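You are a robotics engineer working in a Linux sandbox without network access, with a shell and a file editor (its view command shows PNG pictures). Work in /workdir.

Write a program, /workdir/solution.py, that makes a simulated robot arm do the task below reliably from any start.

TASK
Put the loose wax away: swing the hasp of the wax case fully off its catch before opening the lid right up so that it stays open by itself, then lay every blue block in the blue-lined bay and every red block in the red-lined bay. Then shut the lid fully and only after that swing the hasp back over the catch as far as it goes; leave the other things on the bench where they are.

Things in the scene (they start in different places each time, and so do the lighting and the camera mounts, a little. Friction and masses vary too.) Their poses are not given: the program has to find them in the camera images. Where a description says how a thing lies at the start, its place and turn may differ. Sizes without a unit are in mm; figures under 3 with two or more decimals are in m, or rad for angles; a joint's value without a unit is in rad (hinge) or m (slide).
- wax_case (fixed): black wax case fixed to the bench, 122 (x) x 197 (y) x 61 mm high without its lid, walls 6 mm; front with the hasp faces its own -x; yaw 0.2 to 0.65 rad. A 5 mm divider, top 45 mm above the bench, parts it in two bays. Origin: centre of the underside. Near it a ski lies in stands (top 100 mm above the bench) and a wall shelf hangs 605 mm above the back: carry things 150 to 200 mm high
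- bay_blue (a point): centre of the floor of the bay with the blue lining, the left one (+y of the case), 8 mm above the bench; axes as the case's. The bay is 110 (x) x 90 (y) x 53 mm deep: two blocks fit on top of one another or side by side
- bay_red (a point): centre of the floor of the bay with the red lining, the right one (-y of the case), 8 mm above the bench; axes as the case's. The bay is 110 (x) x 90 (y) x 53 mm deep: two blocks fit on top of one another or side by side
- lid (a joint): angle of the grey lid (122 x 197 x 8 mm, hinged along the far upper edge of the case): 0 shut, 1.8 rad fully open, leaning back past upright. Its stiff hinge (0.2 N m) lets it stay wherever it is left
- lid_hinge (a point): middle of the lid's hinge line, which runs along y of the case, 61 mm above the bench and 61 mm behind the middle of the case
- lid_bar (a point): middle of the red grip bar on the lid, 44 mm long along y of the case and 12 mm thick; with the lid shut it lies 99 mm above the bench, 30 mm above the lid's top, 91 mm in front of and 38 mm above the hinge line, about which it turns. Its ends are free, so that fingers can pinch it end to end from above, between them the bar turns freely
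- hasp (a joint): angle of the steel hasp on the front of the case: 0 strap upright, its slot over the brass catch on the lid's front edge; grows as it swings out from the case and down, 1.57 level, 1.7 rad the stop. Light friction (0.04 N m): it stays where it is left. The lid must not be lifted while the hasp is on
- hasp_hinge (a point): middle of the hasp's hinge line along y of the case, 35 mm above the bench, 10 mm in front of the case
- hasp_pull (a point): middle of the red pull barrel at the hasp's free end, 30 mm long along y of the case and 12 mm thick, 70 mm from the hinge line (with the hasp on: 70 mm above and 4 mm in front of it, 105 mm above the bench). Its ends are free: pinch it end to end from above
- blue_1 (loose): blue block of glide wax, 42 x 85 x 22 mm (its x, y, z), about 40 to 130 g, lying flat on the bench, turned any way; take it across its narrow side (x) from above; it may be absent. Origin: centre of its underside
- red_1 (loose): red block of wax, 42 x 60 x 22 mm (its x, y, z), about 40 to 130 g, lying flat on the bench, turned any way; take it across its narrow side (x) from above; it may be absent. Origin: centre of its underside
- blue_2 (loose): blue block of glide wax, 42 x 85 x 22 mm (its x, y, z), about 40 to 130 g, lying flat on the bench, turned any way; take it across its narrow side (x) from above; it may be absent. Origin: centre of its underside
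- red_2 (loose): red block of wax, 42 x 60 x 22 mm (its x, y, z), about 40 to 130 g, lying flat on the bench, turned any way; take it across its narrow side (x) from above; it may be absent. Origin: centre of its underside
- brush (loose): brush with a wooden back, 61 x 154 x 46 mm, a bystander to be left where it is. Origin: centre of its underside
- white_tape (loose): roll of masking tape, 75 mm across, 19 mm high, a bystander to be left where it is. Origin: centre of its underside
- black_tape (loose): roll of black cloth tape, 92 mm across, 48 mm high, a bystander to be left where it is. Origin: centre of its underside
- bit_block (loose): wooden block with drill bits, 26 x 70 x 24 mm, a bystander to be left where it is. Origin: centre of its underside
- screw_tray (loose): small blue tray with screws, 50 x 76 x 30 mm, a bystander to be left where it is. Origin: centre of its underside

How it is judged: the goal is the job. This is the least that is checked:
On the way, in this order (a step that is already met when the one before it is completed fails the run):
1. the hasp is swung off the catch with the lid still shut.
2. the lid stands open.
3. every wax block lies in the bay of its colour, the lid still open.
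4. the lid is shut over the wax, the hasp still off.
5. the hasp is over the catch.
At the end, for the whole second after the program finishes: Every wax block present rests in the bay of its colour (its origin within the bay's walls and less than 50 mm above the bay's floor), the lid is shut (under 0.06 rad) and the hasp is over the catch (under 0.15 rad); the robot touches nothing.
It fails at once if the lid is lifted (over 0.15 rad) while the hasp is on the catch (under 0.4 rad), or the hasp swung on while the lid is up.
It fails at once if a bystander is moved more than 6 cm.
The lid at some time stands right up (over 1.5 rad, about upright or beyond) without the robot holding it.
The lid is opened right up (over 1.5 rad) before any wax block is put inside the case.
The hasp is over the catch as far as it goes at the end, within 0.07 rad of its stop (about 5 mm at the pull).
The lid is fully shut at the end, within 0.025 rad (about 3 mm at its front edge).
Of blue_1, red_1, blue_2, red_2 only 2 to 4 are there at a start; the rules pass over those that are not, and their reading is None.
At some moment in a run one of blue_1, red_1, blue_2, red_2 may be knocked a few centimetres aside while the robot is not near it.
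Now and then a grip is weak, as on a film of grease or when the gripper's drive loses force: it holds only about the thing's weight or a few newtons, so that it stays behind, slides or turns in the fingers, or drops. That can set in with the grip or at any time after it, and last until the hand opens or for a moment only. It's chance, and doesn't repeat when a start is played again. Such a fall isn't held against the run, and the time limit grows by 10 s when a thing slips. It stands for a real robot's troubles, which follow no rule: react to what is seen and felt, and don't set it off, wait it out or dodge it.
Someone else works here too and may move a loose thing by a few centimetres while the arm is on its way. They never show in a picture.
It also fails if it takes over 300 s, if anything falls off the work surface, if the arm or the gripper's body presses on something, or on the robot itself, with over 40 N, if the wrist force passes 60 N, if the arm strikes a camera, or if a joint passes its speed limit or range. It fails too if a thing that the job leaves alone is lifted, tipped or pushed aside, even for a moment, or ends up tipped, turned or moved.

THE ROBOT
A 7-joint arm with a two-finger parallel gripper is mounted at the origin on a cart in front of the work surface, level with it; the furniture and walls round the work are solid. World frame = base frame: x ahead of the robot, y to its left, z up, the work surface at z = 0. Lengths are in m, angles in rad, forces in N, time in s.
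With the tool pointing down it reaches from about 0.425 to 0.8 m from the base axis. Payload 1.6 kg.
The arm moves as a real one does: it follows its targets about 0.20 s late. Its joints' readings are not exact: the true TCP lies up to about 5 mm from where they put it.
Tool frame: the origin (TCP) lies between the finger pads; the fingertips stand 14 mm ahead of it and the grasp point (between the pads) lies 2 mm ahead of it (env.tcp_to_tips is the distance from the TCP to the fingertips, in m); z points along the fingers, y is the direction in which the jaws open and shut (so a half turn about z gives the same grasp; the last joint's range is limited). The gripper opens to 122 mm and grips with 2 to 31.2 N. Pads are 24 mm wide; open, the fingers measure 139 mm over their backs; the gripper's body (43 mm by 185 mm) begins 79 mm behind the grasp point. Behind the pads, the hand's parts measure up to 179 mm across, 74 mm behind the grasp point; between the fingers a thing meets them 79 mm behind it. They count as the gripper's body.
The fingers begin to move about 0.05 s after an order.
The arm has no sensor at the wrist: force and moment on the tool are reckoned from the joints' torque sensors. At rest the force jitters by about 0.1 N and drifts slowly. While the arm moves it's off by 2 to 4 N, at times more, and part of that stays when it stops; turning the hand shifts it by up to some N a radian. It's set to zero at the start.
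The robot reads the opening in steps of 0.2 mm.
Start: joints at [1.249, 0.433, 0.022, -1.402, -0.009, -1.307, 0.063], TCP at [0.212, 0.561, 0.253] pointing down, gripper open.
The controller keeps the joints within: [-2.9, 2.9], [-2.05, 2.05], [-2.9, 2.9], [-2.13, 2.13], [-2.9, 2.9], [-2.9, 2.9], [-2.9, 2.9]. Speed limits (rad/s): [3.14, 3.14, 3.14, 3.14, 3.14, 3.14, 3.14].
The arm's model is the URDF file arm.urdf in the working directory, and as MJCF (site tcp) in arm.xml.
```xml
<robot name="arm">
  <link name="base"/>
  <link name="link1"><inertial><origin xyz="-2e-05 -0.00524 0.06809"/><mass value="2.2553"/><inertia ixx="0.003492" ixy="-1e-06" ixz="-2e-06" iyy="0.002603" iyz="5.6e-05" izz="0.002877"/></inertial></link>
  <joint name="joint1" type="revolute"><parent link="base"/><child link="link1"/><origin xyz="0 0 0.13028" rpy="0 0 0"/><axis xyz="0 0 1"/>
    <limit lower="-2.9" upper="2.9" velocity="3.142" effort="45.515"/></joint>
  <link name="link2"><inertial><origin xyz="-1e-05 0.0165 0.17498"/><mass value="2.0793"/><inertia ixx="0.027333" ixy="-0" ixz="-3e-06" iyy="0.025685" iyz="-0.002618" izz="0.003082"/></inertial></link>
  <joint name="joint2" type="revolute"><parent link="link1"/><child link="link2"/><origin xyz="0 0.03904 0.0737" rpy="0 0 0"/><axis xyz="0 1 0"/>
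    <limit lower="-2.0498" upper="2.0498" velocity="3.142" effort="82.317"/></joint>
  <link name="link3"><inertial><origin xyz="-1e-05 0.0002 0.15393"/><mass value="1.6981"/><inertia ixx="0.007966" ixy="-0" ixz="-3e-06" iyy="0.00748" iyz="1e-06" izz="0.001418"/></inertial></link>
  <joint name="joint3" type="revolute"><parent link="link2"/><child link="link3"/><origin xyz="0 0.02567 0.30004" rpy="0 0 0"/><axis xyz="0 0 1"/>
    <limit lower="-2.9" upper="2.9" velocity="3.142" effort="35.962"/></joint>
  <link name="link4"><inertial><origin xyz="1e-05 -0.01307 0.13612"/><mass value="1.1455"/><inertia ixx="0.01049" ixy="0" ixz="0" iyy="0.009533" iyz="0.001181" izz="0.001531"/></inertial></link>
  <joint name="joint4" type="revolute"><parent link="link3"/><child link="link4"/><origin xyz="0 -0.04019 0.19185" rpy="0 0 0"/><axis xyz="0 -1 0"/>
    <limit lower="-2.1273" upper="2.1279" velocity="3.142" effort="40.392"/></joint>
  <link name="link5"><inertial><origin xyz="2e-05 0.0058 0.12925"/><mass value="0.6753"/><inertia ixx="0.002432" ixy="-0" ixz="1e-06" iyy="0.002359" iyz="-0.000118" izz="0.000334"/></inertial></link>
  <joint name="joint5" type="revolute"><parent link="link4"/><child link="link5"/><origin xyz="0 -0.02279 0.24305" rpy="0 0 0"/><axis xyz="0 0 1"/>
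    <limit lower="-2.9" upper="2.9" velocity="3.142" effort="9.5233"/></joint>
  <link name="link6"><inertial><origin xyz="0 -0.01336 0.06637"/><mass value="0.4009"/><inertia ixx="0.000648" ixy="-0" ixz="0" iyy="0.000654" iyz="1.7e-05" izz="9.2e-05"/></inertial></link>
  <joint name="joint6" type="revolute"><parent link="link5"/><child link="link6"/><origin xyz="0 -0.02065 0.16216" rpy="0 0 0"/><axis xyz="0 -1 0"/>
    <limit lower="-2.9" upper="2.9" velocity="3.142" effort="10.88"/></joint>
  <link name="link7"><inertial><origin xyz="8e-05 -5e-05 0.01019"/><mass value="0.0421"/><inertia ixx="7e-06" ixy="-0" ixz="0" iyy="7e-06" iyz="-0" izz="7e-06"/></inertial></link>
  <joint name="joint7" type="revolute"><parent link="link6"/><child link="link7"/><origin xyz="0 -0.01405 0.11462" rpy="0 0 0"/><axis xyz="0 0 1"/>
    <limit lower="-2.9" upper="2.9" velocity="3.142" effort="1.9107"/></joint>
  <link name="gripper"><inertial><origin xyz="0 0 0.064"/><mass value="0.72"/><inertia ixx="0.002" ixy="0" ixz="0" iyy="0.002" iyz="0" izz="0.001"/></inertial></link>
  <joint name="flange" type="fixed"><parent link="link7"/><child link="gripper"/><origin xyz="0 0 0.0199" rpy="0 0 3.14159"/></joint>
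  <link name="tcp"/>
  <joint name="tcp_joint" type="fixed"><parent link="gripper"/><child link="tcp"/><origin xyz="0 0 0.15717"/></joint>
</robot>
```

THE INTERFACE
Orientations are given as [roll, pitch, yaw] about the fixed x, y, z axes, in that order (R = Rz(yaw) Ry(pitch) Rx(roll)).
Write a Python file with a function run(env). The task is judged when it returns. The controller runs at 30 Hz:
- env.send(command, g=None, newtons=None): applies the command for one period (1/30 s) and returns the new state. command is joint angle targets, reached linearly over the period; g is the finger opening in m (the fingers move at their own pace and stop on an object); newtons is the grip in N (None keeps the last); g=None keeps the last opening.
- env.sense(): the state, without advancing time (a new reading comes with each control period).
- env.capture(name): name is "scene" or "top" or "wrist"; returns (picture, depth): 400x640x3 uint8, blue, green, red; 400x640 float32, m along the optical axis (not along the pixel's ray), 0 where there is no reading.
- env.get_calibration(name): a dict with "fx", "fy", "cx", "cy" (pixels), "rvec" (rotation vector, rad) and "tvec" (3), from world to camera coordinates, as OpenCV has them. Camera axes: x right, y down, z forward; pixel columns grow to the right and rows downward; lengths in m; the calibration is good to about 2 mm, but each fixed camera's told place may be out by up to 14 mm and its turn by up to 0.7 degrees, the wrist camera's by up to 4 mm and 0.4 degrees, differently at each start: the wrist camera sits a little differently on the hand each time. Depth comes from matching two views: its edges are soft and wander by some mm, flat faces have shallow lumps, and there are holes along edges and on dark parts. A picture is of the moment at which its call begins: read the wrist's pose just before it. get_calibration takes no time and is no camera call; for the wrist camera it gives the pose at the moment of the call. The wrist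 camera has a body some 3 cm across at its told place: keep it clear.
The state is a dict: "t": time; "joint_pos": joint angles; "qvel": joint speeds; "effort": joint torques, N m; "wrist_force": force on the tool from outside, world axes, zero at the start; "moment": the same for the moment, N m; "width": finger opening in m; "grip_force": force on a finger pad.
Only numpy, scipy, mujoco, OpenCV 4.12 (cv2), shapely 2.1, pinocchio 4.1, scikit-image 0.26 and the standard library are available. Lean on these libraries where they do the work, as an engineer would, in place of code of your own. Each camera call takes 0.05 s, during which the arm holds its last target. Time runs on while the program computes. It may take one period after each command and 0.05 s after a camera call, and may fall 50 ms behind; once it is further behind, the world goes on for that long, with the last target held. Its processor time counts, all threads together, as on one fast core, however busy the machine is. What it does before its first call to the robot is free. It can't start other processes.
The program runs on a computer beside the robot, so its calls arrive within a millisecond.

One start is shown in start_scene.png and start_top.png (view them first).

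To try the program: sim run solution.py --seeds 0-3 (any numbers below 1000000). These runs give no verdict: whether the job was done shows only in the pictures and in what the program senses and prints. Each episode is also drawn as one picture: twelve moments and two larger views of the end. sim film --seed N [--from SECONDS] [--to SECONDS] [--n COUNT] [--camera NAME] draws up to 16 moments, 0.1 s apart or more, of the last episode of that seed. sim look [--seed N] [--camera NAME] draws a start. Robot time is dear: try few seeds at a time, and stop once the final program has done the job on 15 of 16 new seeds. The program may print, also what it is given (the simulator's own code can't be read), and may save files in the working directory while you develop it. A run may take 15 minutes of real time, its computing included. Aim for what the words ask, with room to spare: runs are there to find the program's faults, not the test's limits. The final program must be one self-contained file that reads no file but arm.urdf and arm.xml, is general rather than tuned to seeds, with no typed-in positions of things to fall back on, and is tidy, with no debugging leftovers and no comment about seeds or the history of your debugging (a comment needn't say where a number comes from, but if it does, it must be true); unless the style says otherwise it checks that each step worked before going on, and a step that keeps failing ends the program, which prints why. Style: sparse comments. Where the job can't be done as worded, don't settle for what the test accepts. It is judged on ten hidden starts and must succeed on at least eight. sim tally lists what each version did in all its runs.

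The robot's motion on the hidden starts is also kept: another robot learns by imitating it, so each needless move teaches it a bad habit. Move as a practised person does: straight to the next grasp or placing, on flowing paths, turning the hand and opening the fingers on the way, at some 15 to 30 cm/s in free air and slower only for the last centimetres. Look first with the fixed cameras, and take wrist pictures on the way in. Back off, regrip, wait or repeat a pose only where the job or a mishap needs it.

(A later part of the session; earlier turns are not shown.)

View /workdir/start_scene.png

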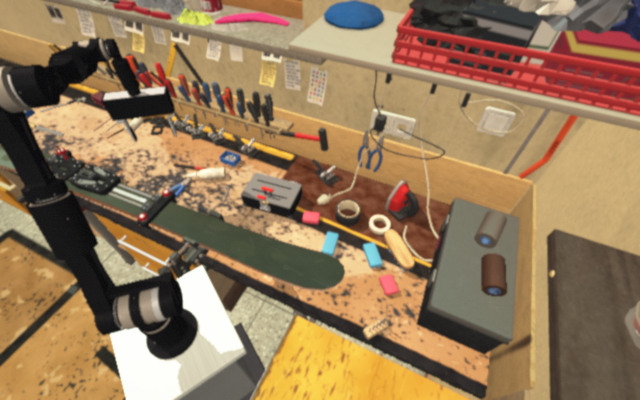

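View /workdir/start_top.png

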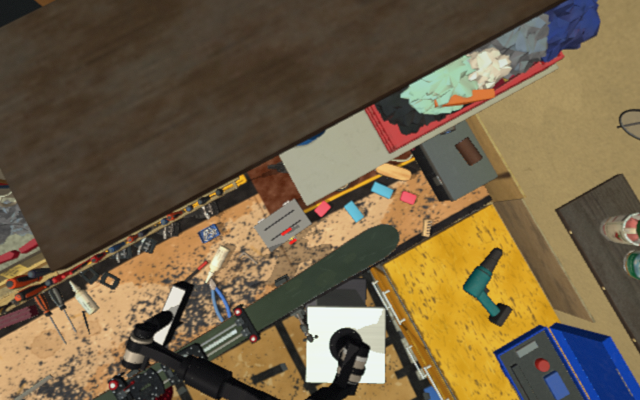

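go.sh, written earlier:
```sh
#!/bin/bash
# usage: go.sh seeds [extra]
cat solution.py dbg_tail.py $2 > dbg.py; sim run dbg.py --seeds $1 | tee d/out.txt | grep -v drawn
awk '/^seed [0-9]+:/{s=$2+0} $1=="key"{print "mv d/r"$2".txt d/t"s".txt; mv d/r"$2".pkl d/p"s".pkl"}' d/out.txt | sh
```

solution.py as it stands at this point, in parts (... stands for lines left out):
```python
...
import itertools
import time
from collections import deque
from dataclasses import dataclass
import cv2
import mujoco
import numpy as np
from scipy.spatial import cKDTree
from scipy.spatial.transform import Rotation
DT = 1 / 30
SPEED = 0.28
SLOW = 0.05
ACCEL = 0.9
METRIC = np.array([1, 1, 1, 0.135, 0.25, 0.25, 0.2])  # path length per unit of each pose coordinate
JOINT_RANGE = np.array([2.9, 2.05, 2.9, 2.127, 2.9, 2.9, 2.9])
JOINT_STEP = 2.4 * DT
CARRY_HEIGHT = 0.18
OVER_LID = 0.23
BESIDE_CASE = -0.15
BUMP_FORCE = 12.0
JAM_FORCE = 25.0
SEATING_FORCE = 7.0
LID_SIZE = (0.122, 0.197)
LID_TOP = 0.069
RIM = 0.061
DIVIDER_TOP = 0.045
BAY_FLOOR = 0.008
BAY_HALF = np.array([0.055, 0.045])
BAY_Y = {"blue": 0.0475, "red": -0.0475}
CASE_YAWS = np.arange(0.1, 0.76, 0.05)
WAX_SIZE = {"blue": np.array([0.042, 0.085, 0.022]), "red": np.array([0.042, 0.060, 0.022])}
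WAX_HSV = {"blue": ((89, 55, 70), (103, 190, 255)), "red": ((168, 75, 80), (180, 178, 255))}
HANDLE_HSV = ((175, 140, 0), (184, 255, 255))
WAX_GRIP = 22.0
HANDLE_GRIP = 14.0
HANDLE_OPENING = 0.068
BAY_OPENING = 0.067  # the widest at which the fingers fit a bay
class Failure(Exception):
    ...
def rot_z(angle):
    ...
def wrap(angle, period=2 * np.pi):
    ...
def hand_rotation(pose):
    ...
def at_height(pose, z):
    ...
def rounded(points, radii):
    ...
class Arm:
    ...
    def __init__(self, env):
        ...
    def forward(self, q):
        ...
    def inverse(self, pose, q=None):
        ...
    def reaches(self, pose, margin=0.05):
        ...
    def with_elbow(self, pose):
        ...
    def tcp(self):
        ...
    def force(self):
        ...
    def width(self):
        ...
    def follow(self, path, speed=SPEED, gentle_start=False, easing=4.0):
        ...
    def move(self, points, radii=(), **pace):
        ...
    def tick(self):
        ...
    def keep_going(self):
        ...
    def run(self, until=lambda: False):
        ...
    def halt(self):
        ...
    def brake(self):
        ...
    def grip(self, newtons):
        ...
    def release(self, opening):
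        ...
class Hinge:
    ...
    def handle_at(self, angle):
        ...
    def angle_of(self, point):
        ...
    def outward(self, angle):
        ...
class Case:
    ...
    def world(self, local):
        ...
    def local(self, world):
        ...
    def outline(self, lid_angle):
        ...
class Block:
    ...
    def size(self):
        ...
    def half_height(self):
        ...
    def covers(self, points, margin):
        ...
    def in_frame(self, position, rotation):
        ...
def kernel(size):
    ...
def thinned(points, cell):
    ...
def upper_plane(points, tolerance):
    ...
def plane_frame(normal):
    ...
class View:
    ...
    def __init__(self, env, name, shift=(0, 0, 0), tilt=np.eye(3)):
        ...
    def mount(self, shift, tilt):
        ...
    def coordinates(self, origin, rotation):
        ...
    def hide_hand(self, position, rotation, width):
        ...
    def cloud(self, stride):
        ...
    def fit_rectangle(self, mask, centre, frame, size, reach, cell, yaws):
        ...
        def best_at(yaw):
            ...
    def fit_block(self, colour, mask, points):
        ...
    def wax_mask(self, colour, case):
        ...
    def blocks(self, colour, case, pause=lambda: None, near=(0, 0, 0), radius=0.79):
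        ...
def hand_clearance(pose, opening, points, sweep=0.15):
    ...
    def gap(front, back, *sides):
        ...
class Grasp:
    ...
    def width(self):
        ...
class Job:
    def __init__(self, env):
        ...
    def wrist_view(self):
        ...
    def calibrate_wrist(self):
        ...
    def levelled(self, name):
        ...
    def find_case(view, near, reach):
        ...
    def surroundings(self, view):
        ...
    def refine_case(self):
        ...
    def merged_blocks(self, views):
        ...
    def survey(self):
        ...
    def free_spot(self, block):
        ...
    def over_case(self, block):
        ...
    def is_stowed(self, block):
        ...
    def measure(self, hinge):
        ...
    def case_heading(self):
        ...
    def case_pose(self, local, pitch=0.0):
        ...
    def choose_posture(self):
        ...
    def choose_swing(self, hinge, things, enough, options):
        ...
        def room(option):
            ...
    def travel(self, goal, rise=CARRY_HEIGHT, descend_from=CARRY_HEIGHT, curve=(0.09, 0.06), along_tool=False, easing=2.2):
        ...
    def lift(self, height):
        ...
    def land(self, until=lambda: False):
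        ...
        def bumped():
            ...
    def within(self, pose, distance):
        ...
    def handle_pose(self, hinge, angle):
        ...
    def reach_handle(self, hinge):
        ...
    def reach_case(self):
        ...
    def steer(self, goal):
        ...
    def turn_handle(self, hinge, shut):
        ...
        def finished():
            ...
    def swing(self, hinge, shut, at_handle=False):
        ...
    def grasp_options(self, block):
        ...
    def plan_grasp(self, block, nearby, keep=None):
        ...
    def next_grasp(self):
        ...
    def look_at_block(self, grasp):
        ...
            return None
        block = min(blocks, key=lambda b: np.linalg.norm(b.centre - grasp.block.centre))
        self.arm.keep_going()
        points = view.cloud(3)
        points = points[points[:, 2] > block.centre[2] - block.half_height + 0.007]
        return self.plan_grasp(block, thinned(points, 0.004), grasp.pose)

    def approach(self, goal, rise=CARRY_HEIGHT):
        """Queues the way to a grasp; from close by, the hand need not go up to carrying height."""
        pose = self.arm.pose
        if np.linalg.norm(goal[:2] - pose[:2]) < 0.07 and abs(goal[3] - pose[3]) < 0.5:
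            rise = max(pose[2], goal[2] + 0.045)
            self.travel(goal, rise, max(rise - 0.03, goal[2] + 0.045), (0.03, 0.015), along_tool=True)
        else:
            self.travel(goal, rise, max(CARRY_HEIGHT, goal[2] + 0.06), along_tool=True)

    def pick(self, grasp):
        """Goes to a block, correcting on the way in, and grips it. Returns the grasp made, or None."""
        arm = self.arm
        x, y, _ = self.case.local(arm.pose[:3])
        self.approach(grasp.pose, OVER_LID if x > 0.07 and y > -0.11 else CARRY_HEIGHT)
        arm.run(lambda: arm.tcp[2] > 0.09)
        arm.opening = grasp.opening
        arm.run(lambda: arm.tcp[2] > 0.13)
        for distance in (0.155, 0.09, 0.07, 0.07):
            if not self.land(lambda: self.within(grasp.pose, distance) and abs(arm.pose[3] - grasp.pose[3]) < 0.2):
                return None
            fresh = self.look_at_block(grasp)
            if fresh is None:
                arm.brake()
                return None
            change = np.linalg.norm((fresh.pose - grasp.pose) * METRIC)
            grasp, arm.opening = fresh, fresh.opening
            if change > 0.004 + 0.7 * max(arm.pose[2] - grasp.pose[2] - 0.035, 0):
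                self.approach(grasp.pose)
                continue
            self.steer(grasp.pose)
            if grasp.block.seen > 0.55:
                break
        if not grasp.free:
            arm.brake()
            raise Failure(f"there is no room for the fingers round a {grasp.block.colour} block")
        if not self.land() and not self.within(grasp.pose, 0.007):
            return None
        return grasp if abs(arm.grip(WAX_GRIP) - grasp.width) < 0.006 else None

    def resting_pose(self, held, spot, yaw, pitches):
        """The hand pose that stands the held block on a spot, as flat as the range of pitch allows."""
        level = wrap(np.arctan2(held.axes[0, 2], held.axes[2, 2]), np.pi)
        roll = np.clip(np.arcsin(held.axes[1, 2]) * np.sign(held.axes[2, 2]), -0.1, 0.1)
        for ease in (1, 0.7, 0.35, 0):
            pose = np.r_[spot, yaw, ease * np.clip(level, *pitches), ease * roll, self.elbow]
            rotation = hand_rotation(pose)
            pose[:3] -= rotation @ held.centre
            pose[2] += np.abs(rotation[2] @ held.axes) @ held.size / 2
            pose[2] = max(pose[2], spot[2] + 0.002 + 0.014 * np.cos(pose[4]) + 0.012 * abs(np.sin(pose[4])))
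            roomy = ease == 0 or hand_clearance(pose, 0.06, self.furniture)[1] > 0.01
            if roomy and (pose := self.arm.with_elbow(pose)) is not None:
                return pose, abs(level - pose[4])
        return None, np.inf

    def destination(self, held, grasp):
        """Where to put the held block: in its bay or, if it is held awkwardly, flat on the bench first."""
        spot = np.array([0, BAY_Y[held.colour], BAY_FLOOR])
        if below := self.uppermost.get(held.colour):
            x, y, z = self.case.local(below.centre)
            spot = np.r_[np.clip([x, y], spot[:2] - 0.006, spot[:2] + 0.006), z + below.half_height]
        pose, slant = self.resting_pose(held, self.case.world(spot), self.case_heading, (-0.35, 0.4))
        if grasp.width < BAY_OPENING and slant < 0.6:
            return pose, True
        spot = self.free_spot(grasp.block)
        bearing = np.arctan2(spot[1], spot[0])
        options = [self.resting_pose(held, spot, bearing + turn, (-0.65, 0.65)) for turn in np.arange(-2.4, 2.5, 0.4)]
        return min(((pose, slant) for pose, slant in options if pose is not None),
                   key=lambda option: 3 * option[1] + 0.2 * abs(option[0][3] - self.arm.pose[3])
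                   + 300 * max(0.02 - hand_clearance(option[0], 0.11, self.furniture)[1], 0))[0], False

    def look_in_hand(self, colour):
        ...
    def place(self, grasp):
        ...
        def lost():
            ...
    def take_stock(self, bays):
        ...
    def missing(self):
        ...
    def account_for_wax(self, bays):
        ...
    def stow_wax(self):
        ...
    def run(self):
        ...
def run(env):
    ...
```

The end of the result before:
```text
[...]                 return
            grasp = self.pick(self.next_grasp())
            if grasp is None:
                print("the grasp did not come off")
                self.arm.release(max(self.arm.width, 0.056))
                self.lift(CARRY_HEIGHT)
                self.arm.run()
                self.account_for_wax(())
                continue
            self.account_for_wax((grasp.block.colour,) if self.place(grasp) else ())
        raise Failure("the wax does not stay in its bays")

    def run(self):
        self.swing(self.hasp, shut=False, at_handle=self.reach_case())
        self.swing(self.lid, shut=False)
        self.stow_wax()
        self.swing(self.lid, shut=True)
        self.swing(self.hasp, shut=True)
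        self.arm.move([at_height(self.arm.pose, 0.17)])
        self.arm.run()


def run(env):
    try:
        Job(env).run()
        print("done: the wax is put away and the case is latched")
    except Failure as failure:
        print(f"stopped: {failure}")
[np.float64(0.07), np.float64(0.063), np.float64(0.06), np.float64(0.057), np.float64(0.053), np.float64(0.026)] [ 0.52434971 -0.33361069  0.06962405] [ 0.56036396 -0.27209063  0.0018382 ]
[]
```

```bash
cd /workdir; python - <<'E'
exec(open('ed.py').read())
R("def approach(self, goal, rise=CARRY_HEIGHT):","def approach(self, goal, hover, rise=CARRY_HEIGHT):")
R("from close by, the hand need not go up to carrying height.","from close by, the hand need only be hover above it.")
R("rise = max(pose[2], goal[2] + 0.045)","rise = max(pose[2], goal[2] + hover)");R("max(rise - 0.03, goal[2] + 0.045)","max(rise - 0.03, goal[2] + hover)")
R("self.approach(grasp.pose, OVER","self.approach(grasp.pose, 0.1, OVER");R("self.approach(grasp.pose)","self.approach(grasp.pose, 0.07 if self.over_case(grasp.block) else 0.045)")
R('''        arm.run(lambda: arm.tcp[2] > 0.13)
''','''
        def coming_in(distance):
            sinking = not arm.queue or arm.queue[0][2] < arm.pose[2]
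            return sinking and self.within(grasp.pose, distance) and abs(arm.pose[3] - grasp.pose[3]) < 0.2

''')
R("self.land(lambda: self.within(grasp.pose, distance) and abs(arm.pose[3] - grasp.pose[3]) < 0.2)","self.land(lambda: coming_in(distance))")
R("        for ease in (1, 0.7","        roll *= abs(held.axes[1, 0])  # held end to end, the fingers have no room to lean\n        for ease in (1, 0.7")
R("            spot = np.r_[np.clip([x, y], spot[:2] - 0.006, spot[:2] + 0.006), z","            slack = np.array([0.006, (BAY_OPENING - grasp.width) / 4])\n            spot = np.r_[np.clip([x, y], spot[:2] - slack, spot[:2] + slack), z")
W()
E
cat > inj.py <<'E'

def _inject(e,j):
    rng=np.random.default_rng(int(abs(e.S[1][3]['tvec'][0])*1e6)+1);st={'n':0,'done':False}
    y0=rng.choice([-.25,-.19,-.16,-.13,-.1,-.07]);print('drop at',y0)
    def hook(g,n):
        a=j.arm;l=j.case.local(a.tcp)
        if not st['done'] and n==WAX_GRIP and g==0 and l[2]>.12 and l[1]>y0: st.update(n=5,done=True);print('dropped at',a.state['t'],l)
        if st['n']: st['n']-=1;return .075,n
        return g,n
    e.hook=hook
E
time ./go.sh 1,4,5,7,10,30,32,35 inj.py
```

```text
seed 1: ran (39.9 s, 0.05 s of it while the program computed)
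  peaks (forces smoothed over 0.04 s; joint_speed as a share of its limit): {'wrist_N': 10.63, 'joint_speed': 0.41}
  printed:
    drop at -0.07
    hasp at 1.550 rad
    lid at 1.783 rad
    dropped at 14.8833 [-0.035 -0.065  0.18 ]
    the blue block has slipped out of the fingers
    in the case: 1 blue, 1 red
    lid at -0.001 rad
    hasp at -0.040 rad
    DONE
    key 147994
seed 4: ran (35.62 s)
  peaks (forces smoothed over 0.04 s; joint_speed as a share of its limit): {'wrist_N': 10.57, 'joint_speed': 0.57}
  printed:
    drop at -0.13
    hasp at 1.540 rad
    lid at 1.652 rad
    dropped at 14.25 [-0.019 -0.126  0.182]
    the red block has slipped out of the fingers
    in the case: 0 blue, 2 red
    lid at 0.002 rad
    hasp at -0.030 rad
    DONE
    key 147833
seed 5: stopped at 52.88 s: the program stopped with an error, or used up its computing time (52.88 s)
  peaks (forces smoothed over 0.04 s; joint_speed as a share of its limit): {'wrist_N': 8.86, 'joint_speed': 0.78}
  printed:
    Traceback (most recent call last):
      File "/workdir/dbg.py", line 1085, in run
        open(f'd/r{k}.txt','w').write('\n'.join(_T)+'\n');_pk.dump((e.S,e.L,j and (j.case.origin,j.case.yaw,j.wrist_shift,j.mounts,j.furniture)),open(f'd/r{k}.pkl','wb'))
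                                                          ~~~~~~~~^^^^^^^^^^^^^^^^^^^^^^^^^^^^^^^^^^^^^^^^^^^^^^^^^^^^^^^^^^^^^^^^^^^^^^^^^^^^^^^^^^^^^^^^^^^^^^^^^^^^^^^^
    OSError: [Errno 27] File too large
    drop at -0.1
    hasp at 1.540 rad
    lid at 1.779 rad
    dropped at 14.4167 [-0.024 -0.094  0.183]
    the blue block has slipped out of the fingers
    the blue block has slipped out of the fingers
    the blue block has slipped out of the fingers
    in the case: 2 blue, 0 red
    lid at 0.002 rad
    hasp at -0.030 rad
    DONE
    key 143412
seed 7: ran (45.46 s, 0.07 s of it while the program computed)
  peaks (forces smoothed over 0.04 s; joint_speed as a share of its limit): {'wrist_N': 33.92, 'joint_speed': 0.57}; upsets: ['blue_1 knocked at 33.3 s']
  printed:
    drop at -0.1
    hasp at 1.560 rad
    lid at 1.784 rad
    dropped at 13.95 [-0.02  -0.096  0.179]
    the blue block has slipped out of the fingers
    the grasp did not come off
    the grasp did not come off
    the blue block has shifted in the fingers
    in the case: 2 blue, 0 red
    lid at -0.009 rad
    hasp at -0.040 rad
    DONE
    key 112791
seed 10: ran (39.82 s)
  peaks (forces smoothed over 0.04 s; joint_speed as a share of its limit): {'wrist_N': 9.08, 'joint_speed': 0.58}; upsets: ['blue_1 knocked at 23.3 s']
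  printed:
    drop at -0.13
    hasp at 1.550 rad
    lid at 1.624 rad
    dropped at 15.25 [-0.021 -0.122  0.182]
    the blue block has slipped out of the fingers
    in the case: 1 blue, 1 red
    lid at 0.002 rad
    hasp at -0.040 rad
    DONE
    key 132176
seed 30: stopped at 67.18 s: the program stopped with an error, or used up its computing time (67.18 s, 0.05 s of it while the program computed)
  peaks (forces smoothed over 0.04 s; joint_speed as a share of its limit): {'wrist_N': 25.64, 'joint_speed': 0.56}
  printed:
    Traceback (most recent call last):
      File "/workdir/dbg.py", line 1085, in run
        open(f'd/r{k}.txt','w').write('\n'.join(_T)+'\n');_pk.dump((e.S,e.L,j and (j.case.origin,j.case.yaw,j.wrist_shift,j.mounts,j.furniture)),open(f'd/r{k}.pkl','wb'))
                                                          ~~~~~~~~^^^^^^^^^^^^^^^^^^^^^^^^^^^^^^^^^^^^^^^^^^^^^^^^^^^^^^^^^^^^^^^^^^^^^^^^^^^^^^^^^^^^^^^^^^^^^^^^^^^^^^^^
    OSError: [Errno 27] File too large
    drop at -0.07
    hasp at 1.370 rad
    hasp at 1.550 rad
    lid at 1.804 rad
    dropped at 18.8167 [-0.023 -0.064  0.184]
    the blue block has slipped out of the fingers
    the grasp did not come off
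    the grasp did not come off
    the grasp did not come off
    the grasp did not come off
    the grasp did not come off
    the grasp did not come off
    the grasp did not come off
    the grasp did not come off
    the grasp did not come off
    the grasp did not come off
    the grasp did not come off
    the grasp did not come off
    the grasp did not come off
    STOPPED the wax does not stay in its bays
    key 117805
seed 32: stopped at 69.47 s: the program stopped with an error, or used up its computing time (69.47 s)
  peaks (forces smoothed over 0.04 s; joint_speed as a share of its limit): {'wrist_N': 40.38, 'joint_speed': 0.67}; upsets: ['blue_2 knocked at 25.4 s']
  printed:
    Traceback (most recent call last):
      File "/workdir/dbg.py", line 1085, in run
        open(f'd/r{k}.txt','w').write('\n'.join(_T)+'\n');_pk.dump((e.S,e.L,j and (j.case.origin,j.case.yaw,j.wrist_shift,j.mounts,j.furniture)),open(f'd/r{k}.pkl','wb'))
                                                          ~~~~~~~~^^^^^^^^^^^^^^^^^^^^^^^^^^^^^^^^^^^^^^^^^^^^^^^^^^^^^^^^^^^^^^^^^^^^^^^^^^^^^^^^^^^^^^^^^^^^^^^^^^^^^^^^
    OSError: [Errno 27] File too large
    drop at -0.19
    hasp at 1.540 rad
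    lid at 1.776 rad
    dropped at 15.3833 [-0.025 -0.187  0.18 ]
    the red block has slipped out of the fingers
    the grasp did not come off
    the grasp did not come off
    the grasp did not come off
    the grasp did not come off
    the grasp did not come off
    the grasp did not come off
    the grasp did not come off
    the grasp did not come off
    the grasp did not come off
    the grasp did not come off
    the grasp did not come off
    the grasp did not come off
    STOPPED the wax does not stay in its bays
    key 147129
seed 35: ran (35.28 s, 0.05 s of it while the program computed)
  peaks (forces smoothed over 0.04 s; joint_speed as a share of its limit): {'wrist_N': 30.91, 'joint_speed': 0.39}; upsets: ['red_1 was moved 22 mm at 12.0 s']
  printed:
    drop at -0.1
    hasp at 1.540 rad
    lid at 1.643 rad
    dropped at 14.6333 [-0.022 -0.095  0.178]
    the red block has slipped out of the fingers
    in the case: 0 blue, 2 red
    lid at 0.007 rad
    hasp at -0.020 rad
    DONE
    key 121535
8 run

real	2m45.281s
user	0m0.054s
sys	0m0.027s
```

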